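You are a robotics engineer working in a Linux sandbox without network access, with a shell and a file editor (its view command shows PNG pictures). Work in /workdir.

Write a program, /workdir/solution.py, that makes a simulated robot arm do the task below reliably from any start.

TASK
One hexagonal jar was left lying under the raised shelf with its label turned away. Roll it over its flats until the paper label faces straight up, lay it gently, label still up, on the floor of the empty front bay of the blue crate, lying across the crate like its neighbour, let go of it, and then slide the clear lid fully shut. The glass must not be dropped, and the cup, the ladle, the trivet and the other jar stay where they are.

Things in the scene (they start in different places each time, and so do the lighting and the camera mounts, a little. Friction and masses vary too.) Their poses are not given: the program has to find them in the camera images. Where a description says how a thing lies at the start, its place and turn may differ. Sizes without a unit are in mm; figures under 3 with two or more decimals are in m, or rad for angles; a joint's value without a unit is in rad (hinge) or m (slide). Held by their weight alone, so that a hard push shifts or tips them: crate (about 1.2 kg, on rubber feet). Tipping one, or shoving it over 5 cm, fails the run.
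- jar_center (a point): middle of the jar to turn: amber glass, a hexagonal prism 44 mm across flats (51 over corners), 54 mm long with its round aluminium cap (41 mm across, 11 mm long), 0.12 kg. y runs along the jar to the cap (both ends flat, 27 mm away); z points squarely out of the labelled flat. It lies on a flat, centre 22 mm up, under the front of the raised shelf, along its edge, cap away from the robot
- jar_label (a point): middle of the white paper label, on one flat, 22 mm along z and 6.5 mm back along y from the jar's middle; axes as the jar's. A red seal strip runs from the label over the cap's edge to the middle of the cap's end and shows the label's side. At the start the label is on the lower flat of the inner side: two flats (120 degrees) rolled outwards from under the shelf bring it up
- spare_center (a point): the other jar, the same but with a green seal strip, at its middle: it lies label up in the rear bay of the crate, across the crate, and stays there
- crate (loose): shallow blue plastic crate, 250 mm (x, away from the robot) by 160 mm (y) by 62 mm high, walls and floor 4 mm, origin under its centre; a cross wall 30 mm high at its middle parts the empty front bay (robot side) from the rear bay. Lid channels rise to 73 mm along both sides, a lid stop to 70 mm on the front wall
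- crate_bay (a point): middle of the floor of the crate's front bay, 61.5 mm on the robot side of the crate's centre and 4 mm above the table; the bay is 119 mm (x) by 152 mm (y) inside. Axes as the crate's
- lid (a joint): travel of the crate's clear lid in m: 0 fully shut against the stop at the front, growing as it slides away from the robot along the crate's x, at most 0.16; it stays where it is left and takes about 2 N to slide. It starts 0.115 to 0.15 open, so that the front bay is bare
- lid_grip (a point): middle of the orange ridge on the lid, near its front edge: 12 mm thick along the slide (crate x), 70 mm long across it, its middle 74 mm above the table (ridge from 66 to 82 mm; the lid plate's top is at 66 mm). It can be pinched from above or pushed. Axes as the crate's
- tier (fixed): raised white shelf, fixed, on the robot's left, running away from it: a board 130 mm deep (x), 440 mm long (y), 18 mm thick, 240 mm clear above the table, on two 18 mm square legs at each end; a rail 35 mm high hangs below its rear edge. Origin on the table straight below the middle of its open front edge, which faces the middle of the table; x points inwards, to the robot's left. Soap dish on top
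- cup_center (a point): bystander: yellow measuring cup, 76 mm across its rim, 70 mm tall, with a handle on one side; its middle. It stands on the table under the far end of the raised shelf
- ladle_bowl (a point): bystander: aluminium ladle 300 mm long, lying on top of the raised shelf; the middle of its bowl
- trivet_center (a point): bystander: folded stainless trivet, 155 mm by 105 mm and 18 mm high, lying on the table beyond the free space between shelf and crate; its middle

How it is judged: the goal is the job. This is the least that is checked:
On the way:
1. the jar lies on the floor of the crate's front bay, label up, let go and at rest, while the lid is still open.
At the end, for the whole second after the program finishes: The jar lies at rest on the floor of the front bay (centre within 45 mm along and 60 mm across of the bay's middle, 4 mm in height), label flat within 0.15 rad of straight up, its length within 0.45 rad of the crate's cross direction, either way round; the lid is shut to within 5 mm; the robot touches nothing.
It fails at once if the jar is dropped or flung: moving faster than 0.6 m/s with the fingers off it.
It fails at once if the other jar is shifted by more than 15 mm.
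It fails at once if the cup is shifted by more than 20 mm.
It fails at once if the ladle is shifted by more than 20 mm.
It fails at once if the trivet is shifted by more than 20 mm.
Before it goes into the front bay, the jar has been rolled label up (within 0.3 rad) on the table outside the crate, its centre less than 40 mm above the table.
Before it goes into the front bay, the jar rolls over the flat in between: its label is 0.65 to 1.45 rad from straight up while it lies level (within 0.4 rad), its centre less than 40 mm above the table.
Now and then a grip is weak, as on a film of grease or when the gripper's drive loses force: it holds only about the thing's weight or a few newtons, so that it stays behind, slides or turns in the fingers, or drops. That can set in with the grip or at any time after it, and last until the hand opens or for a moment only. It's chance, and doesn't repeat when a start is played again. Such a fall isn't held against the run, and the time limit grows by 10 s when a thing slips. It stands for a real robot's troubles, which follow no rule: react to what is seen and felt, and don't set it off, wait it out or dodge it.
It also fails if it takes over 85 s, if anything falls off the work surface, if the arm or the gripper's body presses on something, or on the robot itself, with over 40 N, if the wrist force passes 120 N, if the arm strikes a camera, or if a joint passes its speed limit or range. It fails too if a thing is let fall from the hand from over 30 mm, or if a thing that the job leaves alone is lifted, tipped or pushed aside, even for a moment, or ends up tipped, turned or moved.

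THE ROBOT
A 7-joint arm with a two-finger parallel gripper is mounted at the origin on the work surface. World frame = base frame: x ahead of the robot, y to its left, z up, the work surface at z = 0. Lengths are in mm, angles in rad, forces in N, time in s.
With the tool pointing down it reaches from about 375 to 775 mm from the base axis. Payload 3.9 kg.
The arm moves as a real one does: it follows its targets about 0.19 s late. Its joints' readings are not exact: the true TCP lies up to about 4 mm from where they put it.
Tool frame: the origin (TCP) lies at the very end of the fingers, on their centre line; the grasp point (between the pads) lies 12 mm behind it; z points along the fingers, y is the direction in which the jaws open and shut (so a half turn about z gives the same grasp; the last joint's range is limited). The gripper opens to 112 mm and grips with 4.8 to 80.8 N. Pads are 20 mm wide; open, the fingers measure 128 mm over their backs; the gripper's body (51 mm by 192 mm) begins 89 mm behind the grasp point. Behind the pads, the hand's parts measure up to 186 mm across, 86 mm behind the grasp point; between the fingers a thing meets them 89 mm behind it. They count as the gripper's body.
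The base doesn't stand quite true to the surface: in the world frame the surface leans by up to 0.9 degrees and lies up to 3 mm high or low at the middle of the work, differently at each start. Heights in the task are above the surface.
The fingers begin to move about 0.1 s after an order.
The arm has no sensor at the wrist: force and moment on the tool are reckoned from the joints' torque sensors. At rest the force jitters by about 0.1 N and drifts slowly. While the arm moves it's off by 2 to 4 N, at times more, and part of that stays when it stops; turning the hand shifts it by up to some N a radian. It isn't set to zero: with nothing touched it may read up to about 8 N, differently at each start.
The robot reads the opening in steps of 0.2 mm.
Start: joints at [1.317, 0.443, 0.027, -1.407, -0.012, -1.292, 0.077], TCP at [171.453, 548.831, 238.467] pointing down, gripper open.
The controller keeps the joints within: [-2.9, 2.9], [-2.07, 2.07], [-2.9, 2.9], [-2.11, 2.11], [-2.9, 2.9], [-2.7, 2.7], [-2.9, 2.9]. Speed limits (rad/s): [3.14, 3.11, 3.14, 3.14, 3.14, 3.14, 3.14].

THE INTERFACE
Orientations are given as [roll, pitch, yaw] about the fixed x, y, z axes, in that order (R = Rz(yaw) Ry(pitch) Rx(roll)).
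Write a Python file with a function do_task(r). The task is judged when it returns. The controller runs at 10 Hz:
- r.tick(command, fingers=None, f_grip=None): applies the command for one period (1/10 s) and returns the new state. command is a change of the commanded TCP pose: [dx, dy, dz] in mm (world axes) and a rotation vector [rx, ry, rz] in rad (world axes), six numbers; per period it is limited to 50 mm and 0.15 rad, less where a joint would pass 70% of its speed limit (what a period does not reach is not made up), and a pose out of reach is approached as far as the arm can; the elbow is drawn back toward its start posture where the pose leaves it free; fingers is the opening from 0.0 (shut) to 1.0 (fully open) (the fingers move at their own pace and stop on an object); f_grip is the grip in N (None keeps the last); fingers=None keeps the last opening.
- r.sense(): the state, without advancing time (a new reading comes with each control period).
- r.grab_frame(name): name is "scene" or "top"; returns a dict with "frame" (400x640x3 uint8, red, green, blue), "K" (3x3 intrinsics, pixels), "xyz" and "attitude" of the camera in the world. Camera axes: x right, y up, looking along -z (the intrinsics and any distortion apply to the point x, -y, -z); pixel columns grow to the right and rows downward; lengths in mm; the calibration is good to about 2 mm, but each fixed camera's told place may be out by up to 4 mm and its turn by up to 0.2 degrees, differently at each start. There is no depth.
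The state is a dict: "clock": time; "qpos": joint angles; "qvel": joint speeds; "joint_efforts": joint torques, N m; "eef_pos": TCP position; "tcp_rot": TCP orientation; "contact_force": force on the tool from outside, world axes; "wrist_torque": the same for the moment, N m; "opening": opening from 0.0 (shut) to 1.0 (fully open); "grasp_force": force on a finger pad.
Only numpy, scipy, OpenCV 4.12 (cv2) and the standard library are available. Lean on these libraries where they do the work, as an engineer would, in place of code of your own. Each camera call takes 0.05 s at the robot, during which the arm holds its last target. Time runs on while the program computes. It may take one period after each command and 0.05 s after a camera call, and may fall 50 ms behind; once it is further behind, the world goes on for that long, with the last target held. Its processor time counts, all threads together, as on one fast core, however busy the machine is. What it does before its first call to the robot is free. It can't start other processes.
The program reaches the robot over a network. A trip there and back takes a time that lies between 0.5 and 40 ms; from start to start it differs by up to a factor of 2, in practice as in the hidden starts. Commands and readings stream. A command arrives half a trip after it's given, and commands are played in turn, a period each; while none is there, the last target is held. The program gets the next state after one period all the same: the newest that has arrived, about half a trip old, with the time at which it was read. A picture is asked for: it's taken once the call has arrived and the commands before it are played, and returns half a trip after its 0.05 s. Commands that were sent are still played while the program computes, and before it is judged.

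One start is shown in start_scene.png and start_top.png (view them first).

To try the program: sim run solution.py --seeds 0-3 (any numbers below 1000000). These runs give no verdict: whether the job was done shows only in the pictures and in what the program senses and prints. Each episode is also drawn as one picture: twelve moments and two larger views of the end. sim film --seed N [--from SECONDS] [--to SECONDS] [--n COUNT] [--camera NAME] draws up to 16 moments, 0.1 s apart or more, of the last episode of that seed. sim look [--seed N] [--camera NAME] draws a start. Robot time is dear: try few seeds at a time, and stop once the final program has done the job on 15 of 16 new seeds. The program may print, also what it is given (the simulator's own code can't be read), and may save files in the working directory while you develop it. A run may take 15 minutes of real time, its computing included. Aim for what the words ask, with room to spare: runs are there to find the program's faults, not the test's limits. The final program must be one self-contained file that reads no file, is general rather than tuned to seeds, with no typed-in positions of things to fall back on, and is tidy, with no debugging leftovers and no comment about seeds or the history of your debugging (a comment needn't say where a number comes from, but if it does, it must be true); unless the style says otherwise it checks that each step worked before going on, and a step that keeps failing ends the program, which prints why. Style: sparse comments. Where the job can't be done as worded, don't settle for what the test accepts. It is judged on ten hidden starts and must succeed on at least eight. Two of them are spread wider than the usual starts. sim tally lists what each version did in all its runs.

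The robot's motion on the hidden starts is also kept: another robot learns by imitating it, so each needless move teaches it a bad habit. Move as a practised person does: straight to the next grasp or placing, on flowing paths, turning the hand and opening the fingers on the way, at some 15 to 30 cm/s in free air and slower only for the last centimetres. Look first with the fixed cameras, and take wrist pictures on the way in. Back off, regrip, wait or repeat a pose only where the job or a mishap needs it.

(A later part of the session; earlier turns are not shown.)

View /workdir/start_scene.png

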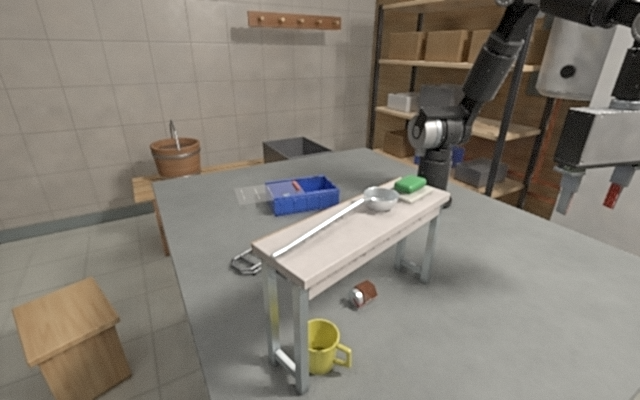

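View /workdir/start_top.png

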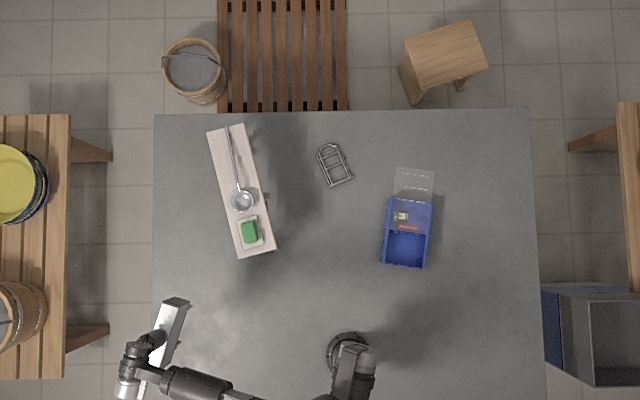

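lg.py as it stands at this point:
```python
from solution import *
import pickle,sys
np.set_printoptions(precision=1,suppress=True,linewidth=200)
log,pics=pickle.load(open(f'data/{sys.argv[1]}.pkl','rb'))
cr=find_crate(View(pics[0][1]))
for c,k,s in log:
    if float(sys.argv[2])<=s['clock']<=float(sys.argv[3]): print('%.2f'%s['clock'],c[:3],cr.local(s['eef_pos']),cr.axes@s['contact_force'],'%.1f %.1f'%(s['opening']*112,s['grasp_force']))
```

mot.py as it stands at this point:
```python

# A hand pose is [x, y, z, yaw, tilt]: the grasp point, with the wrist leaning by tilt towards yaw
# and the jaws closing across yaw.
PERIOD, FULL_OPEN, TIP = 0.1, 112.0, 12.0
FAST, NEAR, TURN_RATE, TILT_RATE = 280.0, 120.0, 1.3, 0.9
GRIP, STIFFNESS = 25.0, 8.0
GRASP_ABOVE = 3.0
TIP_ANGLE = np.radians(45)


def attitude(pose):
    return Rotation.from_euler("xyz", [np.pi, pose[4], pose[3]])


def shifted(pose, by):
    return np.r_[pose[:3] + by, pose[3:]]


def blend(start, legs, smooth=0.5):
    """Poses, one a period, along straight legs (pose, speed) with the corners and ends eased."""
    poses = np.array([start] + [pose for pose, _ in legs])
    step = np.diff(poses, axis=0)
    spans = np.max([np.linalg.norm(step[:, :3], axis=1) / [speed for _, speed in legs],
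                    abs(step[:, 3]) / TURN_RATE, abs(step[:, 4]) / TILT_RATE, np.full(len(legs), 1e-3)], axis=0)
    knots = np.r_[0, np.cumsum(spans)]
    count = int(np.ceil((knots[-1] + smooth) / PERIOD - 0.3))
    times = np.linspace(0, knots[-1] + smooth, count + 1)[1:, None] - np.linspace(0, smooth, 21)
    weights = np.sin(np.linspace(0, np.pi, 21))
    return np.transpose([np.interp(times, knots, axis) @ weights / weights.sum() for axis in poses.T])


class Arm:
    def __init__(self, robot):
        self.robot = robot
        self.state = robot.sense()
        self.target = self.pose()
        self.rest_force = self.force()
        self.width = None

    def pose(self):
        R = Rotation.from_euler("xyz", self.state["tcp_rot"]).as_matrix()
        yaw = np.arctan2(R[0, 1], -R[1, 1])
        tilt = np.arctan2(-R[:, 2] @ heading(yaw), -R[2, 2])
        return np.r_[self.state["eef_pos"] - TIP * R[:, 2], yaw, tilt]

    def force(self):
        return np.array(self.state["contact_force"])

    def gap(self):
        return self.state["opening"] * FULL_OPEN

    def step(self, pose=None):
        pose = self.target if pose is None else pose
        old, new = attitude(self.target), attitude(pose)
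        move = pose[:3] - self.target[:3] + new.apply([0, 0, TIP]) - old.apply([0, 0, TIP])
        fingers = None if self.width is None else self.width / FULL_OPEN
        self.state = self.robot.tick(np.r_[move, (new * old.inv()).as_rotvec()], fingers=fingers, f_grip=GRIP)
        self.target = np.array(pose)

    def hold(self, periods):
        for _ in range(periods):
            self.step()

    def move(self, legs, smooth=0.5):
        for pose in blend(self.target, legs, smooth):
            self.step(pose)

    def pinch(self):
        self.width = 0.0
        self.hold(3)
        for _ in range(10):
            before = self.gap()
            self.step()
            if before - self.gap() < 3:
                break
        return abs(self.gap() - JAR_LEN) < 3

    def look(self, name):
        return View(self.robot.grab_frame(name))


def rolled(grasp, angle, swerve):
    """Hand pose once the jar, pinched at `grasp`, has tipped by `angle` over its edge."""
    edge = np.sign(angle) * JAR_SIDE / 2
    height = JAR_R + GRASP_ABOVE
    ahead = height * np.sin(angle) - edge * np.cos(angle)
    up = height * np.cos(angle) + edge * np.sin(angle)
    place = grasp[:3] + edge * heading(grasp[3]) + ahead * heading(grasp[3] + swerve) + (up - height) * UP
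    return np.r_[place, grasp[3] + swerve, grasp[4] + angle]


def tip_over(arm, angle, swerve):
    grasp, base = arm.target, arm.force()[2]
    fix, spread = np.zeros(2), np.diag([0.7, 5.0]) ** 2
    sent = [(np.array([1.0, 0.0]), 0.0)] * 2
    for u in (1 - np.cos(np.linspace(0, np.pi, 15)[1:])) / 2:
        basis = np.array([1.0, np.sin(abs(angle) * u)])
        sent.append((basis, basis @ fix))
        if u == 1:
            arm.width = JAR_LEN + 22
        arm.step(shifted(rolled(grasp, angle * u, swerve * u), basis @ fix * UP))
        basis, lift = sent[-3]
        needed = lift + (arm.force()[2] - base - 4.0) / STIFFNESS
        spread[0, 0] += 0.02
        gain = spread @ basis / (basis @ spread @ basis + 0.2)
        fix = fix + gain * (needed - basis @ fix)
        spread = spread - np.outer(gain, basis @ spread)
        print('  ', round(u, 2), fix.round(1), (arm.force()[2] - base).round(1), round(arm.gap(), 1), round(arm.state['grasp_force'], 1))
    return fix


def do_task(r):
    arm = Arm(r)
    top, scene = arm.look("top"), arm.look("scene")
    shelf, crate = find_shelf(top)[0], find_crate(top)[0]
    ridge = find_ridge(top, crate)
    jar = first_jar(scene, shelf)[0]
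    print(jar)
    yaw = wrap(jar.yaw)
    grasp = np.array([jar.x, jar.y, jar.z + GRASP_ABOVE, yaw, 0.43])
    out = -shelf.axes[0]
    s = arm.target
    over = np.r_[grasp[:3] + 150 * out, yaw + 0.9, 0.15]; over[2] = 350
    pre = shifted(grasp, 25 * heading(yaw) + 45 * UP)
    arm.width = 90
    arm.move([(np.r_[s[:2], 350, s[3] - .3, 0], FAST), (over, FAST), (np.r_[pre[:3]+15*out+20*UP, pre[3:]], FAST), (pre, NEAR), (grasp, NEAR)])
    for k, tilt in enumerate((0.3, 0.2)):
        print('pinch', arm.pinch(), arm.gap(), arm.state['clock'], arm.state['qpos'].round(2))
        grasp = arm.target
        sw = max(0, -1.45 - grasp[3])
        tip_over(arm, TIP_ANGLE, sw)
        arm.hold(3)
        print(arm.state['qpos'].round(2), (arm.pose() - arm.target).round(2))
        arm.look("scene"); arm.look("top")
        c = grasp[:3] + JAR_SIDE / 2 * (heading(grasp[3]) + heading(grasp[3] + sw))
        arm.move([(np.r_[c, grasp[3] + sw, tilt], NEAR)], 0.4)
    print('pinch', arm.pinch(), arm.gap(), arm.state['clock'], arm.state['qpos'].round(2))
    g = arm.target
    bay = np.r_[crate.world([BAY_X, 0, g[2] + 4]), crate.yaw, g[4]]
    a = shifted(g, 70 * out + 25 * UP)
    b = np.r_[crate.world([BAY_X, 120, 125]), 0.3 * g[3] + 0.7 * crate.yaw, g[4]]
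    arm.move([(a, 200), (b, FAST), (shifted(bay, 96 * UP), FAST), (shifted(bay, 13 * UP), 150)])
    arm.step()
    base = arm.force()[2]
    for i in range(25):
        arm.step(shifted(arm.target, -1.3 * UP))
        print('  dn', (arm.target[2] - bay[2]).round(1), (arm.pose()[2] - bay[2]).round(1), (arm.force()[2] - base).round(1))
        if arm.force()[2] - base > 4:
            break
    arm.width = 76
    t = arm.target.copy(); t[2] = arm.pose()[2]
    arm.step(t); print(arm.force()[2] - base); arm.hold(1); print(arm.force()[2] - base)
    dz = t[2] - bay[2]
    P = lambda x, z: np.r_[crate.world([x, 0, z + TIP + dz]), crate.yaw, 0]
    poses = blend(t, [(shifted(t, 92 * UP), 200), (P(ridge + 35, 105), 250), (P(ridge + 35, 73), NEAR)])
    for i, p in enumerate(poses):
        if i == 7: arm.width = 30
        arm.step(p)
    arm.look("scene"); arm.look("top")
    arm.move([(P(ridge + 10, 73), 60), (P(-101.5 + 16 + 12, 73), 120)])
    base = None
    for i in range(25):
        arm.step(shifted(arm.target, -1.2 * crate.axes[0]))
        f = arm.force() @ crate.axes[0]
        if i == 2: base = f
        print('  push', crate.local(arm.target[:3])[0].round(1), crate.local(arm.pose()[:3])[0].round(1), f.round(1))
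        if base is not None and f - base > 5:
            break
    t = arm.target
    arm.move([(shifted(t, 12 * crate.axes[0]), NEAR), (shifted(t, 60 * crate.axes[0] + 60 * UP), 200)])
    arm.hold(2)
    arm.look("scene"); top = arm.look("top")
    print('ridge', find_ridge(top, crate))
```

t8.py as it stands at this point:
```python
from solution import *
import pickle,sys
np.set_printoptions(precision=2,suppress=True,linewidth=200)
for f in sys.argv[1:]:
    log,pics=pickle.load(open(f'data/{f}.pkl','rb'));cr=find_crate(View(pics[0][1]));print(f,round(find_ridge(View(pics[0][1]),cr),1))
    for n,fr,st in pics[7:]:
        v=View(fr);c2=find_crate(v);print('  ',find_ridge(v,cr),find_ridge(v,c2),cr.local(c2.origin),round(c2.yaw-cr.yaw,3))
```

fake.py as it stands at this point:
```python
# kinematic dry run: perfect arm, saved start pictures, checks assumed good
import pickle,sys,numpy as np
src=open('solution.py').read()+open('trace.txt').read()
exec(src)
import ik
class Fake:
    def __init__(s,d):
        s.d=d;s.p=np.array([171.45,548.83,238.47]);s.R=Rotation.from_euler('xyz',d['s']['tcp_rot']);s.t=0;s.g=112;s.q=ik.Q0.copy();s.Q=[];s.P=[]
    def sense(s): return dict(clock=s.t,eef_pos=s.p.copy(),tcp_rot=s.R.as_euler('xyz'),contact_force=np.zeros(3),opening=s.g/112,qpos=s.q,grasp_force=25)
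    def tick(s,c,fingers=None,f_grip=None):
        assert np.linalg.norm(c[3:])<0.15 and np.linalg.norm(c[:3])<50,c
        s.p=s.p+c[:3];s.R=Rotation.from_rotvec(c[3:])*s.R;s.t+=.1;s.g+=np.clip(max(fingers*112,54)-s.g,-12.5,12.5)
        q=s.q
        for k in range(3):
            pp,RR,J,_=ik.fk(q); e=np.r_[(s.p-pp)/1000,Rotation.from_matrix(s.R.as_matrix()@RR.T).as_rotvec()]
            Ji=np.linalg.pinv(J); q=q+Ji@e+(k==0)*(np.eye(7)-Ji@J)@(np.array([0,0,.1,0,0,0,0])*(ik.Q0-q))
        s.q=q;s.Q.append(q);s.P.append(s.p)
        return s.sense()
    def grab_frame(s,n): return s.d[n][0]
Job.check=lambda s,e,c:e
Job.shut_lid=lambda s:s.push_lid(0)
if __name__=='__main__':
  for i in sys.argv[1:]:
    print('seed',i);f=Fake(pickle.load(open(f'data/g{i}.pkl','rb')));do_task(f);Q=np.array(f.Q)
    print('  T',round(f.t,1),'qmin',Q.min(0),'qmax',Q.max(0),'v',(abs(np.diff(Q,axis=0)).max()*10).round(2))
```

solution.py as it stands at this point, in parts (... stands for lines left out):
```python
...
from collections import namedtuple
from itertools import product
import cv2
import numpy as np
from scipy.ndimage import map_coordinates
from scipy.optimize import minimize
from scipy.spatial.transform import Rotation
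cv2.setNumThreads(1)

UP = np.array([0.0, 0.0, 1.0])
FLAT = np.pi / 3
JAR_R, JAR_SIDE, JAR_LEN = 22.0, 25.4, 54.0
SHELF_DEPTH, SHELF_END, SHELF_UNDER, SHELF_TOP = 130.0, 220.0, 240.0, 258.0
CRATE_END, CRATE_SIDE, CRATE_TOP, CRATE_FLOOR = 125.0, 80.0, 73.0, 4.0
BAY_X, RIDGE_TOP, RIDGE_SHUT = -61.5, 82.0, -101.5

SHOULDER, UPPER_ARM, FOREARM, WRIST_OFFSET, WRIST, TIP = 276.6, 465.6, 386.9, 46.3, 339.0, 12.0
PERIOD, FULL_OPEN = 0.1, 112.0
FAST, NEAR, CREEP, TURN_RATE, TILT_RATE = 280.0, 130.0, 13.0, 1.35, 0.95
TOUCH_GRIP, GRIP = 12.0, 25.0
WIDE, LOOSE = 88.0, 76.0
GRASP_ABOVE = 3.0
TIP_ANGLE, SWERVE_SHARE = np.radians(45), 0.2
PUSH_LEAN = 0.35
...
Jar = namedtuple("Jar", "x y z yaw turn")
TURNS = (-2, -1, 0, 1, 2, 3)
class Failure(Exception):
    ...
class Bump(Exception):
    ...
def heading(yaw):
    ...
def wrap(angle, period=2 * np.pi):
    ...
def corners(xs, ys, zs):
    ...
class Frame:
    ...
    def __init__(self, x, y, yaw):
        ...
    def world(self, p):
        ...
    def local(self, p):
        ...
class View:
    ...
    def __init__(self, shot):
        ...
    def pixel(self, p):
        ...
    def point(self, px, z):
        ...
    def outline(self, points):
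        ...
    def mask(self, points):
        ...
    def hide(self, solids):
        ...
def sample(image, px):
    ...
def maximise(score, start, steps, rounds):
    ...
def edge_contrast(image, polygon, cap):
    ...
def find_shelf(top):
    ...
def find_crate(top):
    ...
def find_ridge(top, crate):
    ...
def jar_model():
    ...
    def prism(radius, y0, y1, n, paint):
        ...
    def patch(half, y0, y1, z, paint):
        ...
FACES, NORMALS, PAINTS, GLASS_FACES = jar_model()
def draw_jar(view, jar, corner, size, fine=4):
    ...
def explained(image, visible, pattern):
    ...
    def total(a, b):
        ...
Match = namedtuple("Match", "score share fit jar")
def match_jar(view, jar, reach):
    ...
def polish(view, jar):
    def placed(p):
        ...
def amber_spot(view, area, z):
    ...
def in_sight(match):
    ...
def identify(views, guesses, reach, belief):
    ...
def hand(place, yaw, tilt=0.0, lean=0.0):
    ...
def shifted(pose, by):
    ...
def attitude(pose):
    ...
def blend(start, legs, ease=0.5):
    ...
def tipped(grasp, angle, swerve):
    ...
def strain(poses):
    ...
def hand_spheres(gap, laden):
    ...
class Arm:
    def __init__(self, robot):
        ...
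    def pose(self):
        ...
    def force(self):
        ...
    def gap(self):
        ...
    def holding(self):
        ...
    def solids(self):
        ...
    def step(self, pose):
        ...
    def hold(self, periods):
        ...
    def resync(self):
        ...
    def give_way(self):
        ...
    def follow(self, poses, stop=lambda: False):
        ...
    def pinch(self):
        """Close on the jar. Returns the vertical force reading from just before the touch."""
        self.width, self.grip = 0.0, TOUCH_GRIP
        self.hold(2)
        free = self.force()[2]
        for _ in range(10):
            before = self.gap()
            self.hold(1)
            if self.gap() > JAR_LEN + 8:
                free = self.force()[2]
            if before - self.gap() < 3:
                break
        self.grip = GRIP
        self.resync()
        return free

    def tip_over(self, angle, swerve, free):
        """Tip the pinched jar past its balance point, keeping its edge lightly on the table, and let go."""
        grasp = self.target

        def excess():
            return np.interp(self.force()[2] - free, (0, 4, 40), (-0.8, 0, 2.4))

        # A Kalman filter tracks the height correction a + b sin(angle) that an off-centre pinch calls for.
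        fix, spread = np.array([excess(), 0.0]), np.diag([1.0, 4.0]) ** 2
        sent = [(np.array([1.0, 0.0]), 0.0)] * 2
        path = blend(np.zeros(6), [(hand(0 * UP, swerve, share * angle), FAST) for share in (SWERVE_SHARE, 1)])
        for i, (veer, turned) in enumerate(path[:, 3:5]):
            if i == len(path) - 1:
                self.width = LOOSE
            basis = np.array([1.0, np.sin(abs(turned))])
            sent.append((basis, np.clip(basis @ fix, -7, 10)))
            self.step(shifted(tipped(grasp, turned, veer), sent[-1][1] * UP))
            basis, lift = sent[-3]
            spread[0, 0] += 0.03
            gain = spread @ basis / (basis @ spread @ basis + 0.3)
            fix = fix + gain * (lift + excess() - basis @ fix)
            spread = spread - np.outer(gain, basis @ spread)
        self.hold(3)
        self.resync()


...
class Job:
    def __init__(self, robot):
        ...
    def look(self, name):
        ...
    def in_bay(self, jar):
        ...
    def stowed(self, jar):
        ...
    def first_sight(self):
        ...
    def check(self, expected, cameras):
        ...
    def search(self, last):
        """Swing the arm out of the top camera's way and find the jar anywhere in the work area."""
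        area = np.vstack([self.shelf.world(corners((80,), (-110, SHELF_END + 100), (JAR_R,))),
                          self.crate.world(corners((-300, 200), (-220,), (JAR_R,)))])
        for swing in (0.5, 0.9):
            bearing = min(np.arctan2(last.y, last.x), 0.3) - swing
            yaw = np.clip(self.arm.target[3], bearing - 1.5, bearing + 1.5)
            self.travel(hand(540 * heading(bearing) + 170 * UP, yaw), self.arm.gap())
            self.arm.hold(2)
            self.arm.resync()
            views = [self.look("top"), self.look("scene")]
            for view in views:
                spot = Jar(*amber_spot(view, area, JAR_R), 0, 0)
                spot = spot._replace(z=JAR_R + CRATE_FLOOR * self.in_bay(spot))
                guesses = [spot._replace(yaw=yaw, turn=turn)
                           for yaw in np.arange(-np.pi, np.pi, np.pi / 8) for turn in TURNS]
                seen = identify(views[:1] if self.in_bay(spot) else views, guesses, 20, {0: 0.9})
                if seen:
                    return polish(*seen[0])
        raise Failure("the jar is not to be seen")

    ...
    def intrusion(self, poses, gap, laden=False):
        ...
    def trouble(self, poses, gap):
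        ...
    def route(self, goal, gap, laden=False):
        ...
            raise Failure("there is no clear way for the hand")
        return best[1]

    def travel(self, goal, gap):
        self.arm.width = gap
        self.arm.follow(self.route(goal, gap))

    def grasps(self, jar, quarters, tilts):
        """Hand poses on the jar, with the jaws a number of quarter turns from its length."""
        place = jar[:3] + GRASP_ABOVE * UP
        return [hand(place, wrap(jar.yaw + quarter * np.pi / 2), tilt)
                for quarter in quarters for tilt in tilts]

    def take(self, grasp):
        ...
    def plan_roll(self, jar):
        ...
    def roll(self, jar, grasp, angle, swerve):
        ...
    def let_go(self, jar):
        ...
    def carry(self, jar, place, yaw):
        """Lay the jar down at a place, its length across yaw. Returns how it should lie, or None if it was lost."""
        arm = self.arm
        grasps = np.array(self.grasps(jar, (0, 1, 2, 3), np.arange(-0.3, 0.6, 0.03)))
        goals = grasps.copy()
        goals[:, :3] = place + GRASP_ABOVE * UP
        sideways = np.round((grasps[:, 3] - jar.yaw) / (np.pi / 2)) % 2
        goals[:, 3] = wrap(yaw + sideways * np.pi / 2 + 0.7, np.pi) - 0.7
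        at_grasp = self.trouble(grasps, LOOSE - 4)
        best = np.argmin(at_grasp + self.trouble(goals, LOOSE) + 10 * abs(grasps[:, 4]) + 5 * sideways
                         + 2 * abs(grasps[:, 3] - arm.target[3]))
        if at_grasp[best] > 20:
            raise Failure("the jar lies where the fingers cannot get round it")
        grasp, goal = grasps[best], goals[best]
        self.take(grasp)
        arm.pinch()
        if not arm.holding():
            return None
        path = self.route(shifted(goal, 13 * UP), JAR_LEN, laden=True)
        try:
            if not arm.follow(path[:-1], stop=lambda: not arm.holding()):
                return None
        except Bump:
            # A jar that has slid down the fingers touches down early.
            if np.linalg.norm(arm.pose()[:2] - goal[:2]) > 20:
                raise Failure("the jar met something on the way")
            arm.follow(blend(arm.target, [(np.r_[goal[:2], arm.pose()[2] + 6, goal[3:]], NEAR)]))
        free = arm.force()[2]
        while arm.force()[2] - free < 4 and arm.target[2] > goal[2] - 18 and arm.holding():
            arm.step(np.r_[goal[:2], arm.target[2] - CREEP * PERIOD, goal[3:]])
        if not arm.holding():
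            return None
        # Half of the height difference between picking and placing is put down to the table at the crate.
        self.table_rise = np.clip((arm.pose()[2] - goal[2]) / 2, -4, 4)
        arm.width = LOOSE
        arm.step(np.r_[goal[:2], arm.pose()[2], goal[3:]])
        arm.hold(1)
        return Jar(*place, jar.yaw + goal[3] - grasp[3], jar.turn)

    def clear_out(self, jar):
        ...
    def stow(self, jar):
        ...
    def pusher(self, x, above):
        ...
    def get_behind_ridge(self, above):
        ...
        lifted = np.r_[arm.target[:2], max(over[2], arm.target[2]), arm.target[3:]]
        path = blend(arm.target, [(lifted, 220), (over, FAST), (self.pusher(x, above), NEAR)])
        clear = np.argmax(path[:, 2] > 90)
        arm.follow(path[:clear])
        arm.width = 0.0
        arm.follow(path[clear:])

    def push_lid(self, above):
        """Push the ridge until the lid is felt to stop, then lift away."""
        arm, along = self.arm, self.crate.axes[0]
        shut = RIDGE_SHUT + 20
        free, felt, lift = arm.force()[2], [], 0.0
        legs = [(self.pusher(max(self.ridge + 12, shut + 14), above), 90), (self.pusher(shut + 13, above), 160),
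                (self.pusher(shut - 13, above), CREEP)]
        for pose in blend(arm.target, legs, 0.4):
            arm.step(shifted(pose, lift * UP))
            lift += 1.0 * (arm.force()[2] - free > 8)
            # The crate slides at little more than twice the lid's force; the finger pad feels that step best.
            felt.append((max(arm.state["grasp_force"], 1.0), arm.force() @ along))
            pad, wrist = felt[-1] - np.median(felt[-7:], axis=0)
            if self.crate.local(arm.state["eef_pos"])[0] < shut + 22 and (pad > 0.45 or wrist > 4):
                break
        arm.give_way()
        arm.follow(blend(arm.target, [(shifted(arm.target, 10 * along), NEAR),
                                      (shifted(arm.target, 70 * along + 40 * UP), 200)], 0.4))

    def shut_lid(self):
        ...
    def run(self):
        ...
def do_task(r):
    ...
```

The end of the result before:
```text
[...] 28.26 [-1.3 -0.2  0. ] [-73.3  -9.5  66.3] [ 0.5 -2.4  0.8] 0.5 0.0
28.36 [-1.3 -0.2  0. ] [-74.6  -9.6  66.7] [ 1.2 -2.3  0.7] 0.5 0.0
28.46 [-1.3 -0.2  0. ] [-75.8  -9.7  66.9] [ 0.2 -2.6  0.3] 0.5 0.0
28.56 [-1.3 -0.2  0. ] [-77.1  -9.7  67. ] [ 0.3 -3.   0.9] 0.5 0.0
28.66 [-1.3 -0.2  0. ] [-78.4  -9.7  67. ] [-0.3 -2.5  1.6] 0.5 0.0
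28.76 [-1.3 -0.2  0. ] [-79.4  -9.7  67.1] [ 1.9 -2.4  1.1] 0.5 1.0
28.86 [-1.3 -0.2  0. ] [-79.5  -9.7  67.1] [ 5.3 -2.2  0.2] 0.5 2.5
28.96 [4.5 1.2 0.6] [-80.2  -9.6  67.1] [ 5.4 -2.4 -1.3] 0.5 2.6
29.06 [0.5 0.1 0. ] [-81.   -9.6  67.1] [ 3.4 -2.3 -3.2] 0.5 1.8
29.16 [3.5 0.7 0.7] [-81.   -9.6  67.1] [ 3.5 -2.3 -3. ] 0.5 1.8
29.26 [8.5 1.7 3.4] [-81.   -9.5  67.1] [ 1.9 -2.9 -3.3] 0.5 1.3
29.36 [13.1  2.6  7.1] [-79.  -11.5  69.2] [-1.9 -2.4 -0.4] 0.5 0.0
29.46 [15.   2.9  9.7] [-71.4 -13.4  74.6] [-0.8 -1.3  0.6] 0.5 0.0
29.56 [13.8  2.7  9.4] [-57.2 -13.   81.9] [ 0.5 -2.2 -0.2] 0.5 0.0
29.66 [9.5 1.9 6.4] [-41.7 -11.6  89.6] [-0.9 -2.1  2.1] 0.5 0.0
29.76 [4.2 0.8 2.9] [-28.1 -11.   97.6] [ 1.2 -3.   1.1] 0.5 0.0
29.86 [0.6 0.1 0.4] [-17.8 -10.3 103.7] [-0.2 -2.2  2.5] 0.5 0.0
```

```bash
cd /workdir; python3 lg.py d_5 20.3 22.2; echo; python3 lg.py d_7 19.9 21.8; echo;  python3 lg.py d_13 21.3 22.5; sim tally
```

```text
20.32 [-13.9   2.5   0. ] [-23.   -7.8  72.8] [ 5.7 -4.2 -3.2] 0.5 1.3
20.42 [-9.4  1.7  0. ] [-38.2  -7.9  72.9] [ 6.2 -4.8 -3. ] 0.5 1.3
20.52 [-4.3  0.8  0. ] [-51.3  -8.   73.1] [ 7.8 -3.4 -2.9] 0.5 1.2
20.62 [-1.5  0.3  0. ] [-61.1  -8.3  73.4] [ 6.4 -4.8 -2.1] 0.5 1.1
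20.72 [-1.3  0.2  0. ] [-66.8  -8.6  73.6] [ 6.1 -5.1 -0.3] 0.5 1.1
20.82 [-1.3  0.2  0. ] [-69.9  -8.7  73.6] [ 6.  -3.6 -1. ] 0.5 1.0
20.92 [-1.3  0.2  0. ] [-71.9  -9.   73.6] [ 5.8 -3.5  0.6] 0.5 1.0
21.02 [-1.3  0.2  0. ] [-73.6  -9.4  73.6] [ 5.8 -3.8  1.1] 0.5 1.0
21.12 [-1.3  0.2  0. ] [-75.1  -9.7  73.6] [ 6.9 -3.6  0.1] 0.5 1.0
21.22 [-1.3  0.2  0. ] [-76.5 -10.   73.6] [ 7.8 -4.1  0.5] 0.5 1.0
21.32 [-1.3  0.2  0. ] [-77.8 -10.2  73.7] [ 7.9 -3.3  0.3] 0.5 1.0
21.42 [-1.3  0.2  0. ] [-79.2 -10.4  73.7] [ 7.4 -2.4  0.6] 0.5 1.0
21.52 [-1.3  0.2  0. ] [-80.5 -10.5  73.7] [ 8.3 -2.4  0.3] 0.5 1.0
21.62 [-1.3  0.2  0. ] [-81.8 -10.7  73.7] [ 8.  -2.7  0.5] 0.5 1.0
21.72 [-1.3  0.2  0. ] [-83.2 -10.8  73.7] [ 7.7 -2.4 -0.2] 0.5 1.0
21.82 [-1.3  0.2  0. ] [-83.9 -10.9  73.7] [ 9.6 -1.6 -1.1] 0.5 2.1
21.92 [ 2.7 -1.4  0.7] [-84.3 -11.   73.8] [10.2 -2.3 -2.5] 0.5 2.5
22.02 [ 0.5 -0.1 -0. ] [-84.7 -11.2  73.8] [ 9.3 -2.2 -3.8] 0.5 1.9
22.12 [ 3.5 -0.6  0.7] [-84.7 -11.2  73.9] [ 9.5 -3.7 -3.6] 0.5 2.1

19.90 [-5.3  1.   0. ] [-46.2  -7.7  71.7] [ 2.  -3.7 -2.4] 0.5 1.2
20.00 [-1.8  0.3  0. ] [-57.6  -8.   72. ] [ 1.8 -3.5 -1.5] 0.5 1.2
20.10 [-1.3  0.2  0. ] [-65.   -8.7  72.3] [ 3.8 -2.6 -1.6] 0.5 1.1
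20.20 [-1.3  0.2  0. ] [-68.9  -9.   72.4] [ 3.4 -2.7 -0.3] 0.5 1.0
20.30 [-1.3  0.2  0. ] [-71.2  -9.   72.4] [ 4.3 -1.9 -1. ] 0.5 1.0
20.40 [-1.3  0.2  0. ] [-72.9  -9.1  72.4] [ 3.6 -2.9 -1.1] 0.5 1.0
20.50 [-1.3  0.2  0. ] [-74.4  -9.3  72.4] [ 3.7 -2.8 -0.4] 0.5 1.0
20.60 [-1.3  0.2  0. ] [-75.9  -9.4  72.4] [ 3.5 -3.  -0.1] 0.5 1.0
20.70 [-1.3  0.2  0. ] [-77.3  -9.5  72.4] [ 3.1 -3.3 -0.4] 0.5 1.0
20.80 [-1.3  0.2  0. ] [-78.6  -9.6  72.4] [ 3.2 -2.9 -0.5] 0.5 1.0
20.90 [-1.3  0.2  0. ] [-79.9  -9.6  72.4] [ 3.2 -2.8 -0.5] 0.5 1.0
21.00 [-1.3  0.2  0. ] [-81.2  -9.7  72.4] [ 2.7 -2.5 -0.6] 0.5 1.0
21.10 [-1.3  0.2  0. ] [-82.5  -9.7  72.5] [ 1.7 -3.5 -1.1] 0.5 1.0
21.20 [-1.3  0.2  0. ] [-83.8  -9.7  72.4] [ 2.4 -4.4 -0.4] 0.5 1.0
21.30 [-1.3  0.2  0. ] [-85.1  -9.7  72.5] [ 1.9 -4.1 -0.9] 0.5 1.0
21.40 [-1.3  0.2  0. ] [-85.4  -9.7  72.5] [ 5.6 -4.1 -1.7] 0.5 2.5
21.50 [ 3.9 -0.4  0.6] [-86.6 -10.   72.5] [ 4.9 -4.2 -2.1] 0.5 2.4
21.60 [ 0.5 -0.1  0. ] [-87.4 -10.1  72.5] [ 3.7 -3.9 -3.1] 0.5 1.7
21.70 [ 3.5 -0.6  0.7] [-87.4 -10.1  72.6] [ 2.5 -5.1 -2.1] 0.5 1.1
21.80 [ 8.5 -1.5  3.4] [-87.2 -10.2  72.7] [-0.2 -4.4 -0.6] 0.5 0.0

21.38 [-1.3 -0.   0. ] [-77.3  -9.5  75. ] [4.  7.1 1.1] 0.5 1.0
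21.48 [-1.3 -0.   0. ] [-78.6  -9.6  75. ] [4.5 6.9 1.6] 0.5 1.0
21.57 [-1.3 -0.   0. ] [-80.   -9.6  75. ] [4.6 6.7 1.5] 0.5 1.0
21.68 [-1.3 -0.   0. ] [-81.3  -9.6  75.1] [4.2 6.9 1.3] 0.5 1.0
21.77 [-1.3 -0.   0. ] [-82.6  -9.6  75.1] [4.1 6.7 1.4] 0.5 1.0
21.88 [-1.3 -0.   0. ] [-83.9  -9.6  75.1] [4.6 7.  1.8] 0.5 1.0
21.98 [-1.3 -0.   0. ] [-85.2  -9.6  75.1] [5.  6.8 2.2] 0.5 1.0
22.07 [-1.3 -0.   0. ] [-85.7  -9.6  75.1] [7.5 6.7 1.2] 0.5 2.2
22.18 [3.6 0.5 0.7] [-86.9  -9.9  75.1] [8.4 5.7 0.9] 0.5 2.1
22.27 [0.5 0.  0. ] [-87.5 -10.1  75.2] [6.9 6.  0.7] 0.5 1.5
22.38 [3.6 0.1 0.7] [-87.5 -10.   75.2] [6.4 5.1 1.5] 0.5 1.2
22.48 [8.7 0.2 3.4] [-86.6 -10.8  75.9] [2.1 4.8 3.1] 0.5 0.0
version 1, grab.py: 2 runs, on seeds 0-1; peak wrist force 0 N, highest fall 0 mm, largest shift of a thing to be left alone 0 mm
version 2, grab.py: 16 runs, on seeds 0-15; peak wrist force 0 N, highest fall 0 mm, largest shift of a thing to be left alone 0 mm
version 3, ex.py: 1 runs, on seeds 1; peak wrist force 82 N, highest fall 0 mm, largest shift of a thing to be left alone 0 mm
version 4, dbg.py: 1 runs, on seeds 1; peak wrist force 34 N, highest fall 0 mm, largest shift of a thing to be left alone 8 mm
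version 5, dbg.py: 3 runs, on seeds 8,10,13; peak wrist force 38 N, highest fall 3 mm, largest shift of a thing to be left alone 15 mm
version 6, dbg.py: 4 runs, on seeds 7,11-13; peak wrist force 41 N, highest fall 0 mm, largest shift of a thing to be left alone 2 mm
version 7, dbg.py: 5 runs, on seeds 5,7,9,13,15; peak wrist force 40 N, highest fall 0 mm, largest shift of a thing to be left alone 4 mm
The program as it stands hasn't run.
```

```bash
cd /workdir; python3 - <<'E'
exec(open('ed.py').read())
sub("-61.5, 82.0, -101.5","-61.5, 82.0, -100.0")
sub("        self.grip = GRIP\n        self.resync()","        self.resync()")
sub("""            if i == len(path) - 1:
""","""            if i == 2:
                self.grip = GRIP
            if i == len(path) - 1:
""")
sub("""        path = self.route(shifted(goal, 13""","""        arm.grip = GRIP
        path = self.route(shifted(goal, 13""")
rep("    def push_lid","    def run(",'''    def push_lid(self, above, further):
        """Push the ridge until the lid is felt to stop, then lift away. False if no stop was felt."""
        arm, along = self.arm, self.crate.axes[0]
        shut = RIDGE_SHUT + 18
        free, felt, lift, stopped = arm.force()[2], [], 0.0, False
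        legs = [(self.pusher(max(self.ridge + 12, shut + 14), above), 90), (self.pusher(shut + 13, above), 160),
                (self.pusher(shut - 12 - further, above), CREEP)]
        for pose in blend(arm.target, legs, 0.4):
            arm.step(shifted(pose, lift * UP))
            lift += 1.0 * (arm.force()[2] - free > 8)
            # The crate slides at little more than twice the lid's force; the finger pad feels that step best.
            felt.append((max(arm.state["grasp_force"], 1.0), arm.force() @ along))
            pad, wrist = felt[-1] - np.median(felt[-7:], axis=0)
            stopped = self.crate.local(arm.state["eef_pos"])[0] < shut + 18 and (pad > 0.45 or wrist > 5)
            if stopped:
                break
        arm.give_way()
        arm.follow(blend(arm.target, [(shifted(arm.target, 10 * along), NEAR),
                                      (shifted(arm.target, 70 * along + 40 * UP), 200)], 0.4))
        return stopped

    def shut_lid(self):
        """Slide the lid shut, starting from behind its ridge."""
        above, further = 0.0, 0.0
        for attempt in range(3):
            if attempt or self.arm.target[2] > 120:
                self.get_behind_ridge(above)
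            stopped = self.push_lid(above, further)
            ridge = find_ridge(View(self.robot.grab_frame("top")).hide(self.arm.solids()[1:]), self.crate)
            if ridge is None:
                if stopped:
                    return
                self.step_aside(self.crate.origin, 0.5)
                ridge = find_ridge(View(self.robot.grab_frame("top")), self.crate)
                if ridge is None:
                    raise Failure("the lid's ridge is not to be seen after the push")
            if ridge < RIDGE_SHUT + (7 if stopped else -3):
                return
            self.ridge = ridge
            if ridge > RIDGE_SHUT + 20:
                above -= 3.5
            else:
                further += 6
        raise Failure("the lid does not shut")

''')
sub("""            bearing = min(np.arctan2(last.y, last.x), 0.3) - swing
            yaw = np.clip(self.arm.target[3], bearing - 1.5, bearing + 1.5)
            self.travel(hand(540 * heading(bearing) + 170 * UP, yaw), self.arm.gap())
            self.arm.hold(2)
            self.arm.resync()
""","""            self.step_aside(last, swing)
""")
sub('''"""Swing the arm out of the top camera's way and find the jar anywhere in the work area."""''','''"""Find the jar anywhere in the work area."""''')
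sub("    def grasps(self",'''    def step_aside(self, place, swing):
        """Swing the arm out of the top camera's line of sight to a place."""
        bearing = min(np.arctan2(place[1], place[0]), 0.3) - swing
        yaw = np.clip(self.arm.target[3], bearing - 1.5, bearing + 1.5)
        self.travel(hand(540 * heading(bearing) + 170 * UP, yaw), self.arm.gap())
        self.arm.hold(2)
        self.arm.resync()

    def grasps(self''')
save()
E
sed -i 's/s.push_lid(0)/s.push_lid(0,0)/' fake.py
cat > pl.py <<'E'
from solution import *
import pickle,sys
T=[]
for f in sys.argv[1:]:
    log,pics=pickle.load(open(f'data/{f}.pkl','rb'));top=View(pics[0][1]);cr=find_crate(top);sh=find_shelf(top)
    P=np.array([l[2]['eef_pos'] for l in log]);t=np.array([l[2]['clock'] for l in log])
    im=np.full((400,1700,3),255,np.uint8)
    A=lambda p:np.int32(np.c_[300-p[:,1]*.5,400-(p[:,0]-100)*.5]); B=lambda p:np.int32(np.c_[850-p[:,1]*.5,380-p[:,2]*.9])
    for S in (sh.world(corners((0,130),(-220,220),(240,258))),cr.world(corners((-125,125),(-80,80),(0,73)))):
        for F in (A,B): cv2.polylines(im,[cv2.convexHull(F(S))],True,(200,100,0))
    for F in (A,B):
        for q in F(P): cv2.circle(im,tuple(map(int,q)),1,(0,0,200),-1)
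    v=np.linalg.norm(np.diff(P,axis=0),axis=1)/np.diff(t)
    cv2.polylines(im,[np.int32(np.c_[1100+t[1:]*min(24,590/t[-1]),380-v])],False,(0,0,0)); cv2.line(im,(1100,80),(1700,80),(0,200,0)); cv2.putText(im,f,(10,390),0,.7,(0,0,0))
    T.append(im)
cv2.imwrite('z2.png',np.vstack(T))
E
python3 pl.py d_13 d_7 d_9 d_15 c_11
```

View /workdir/z2.png

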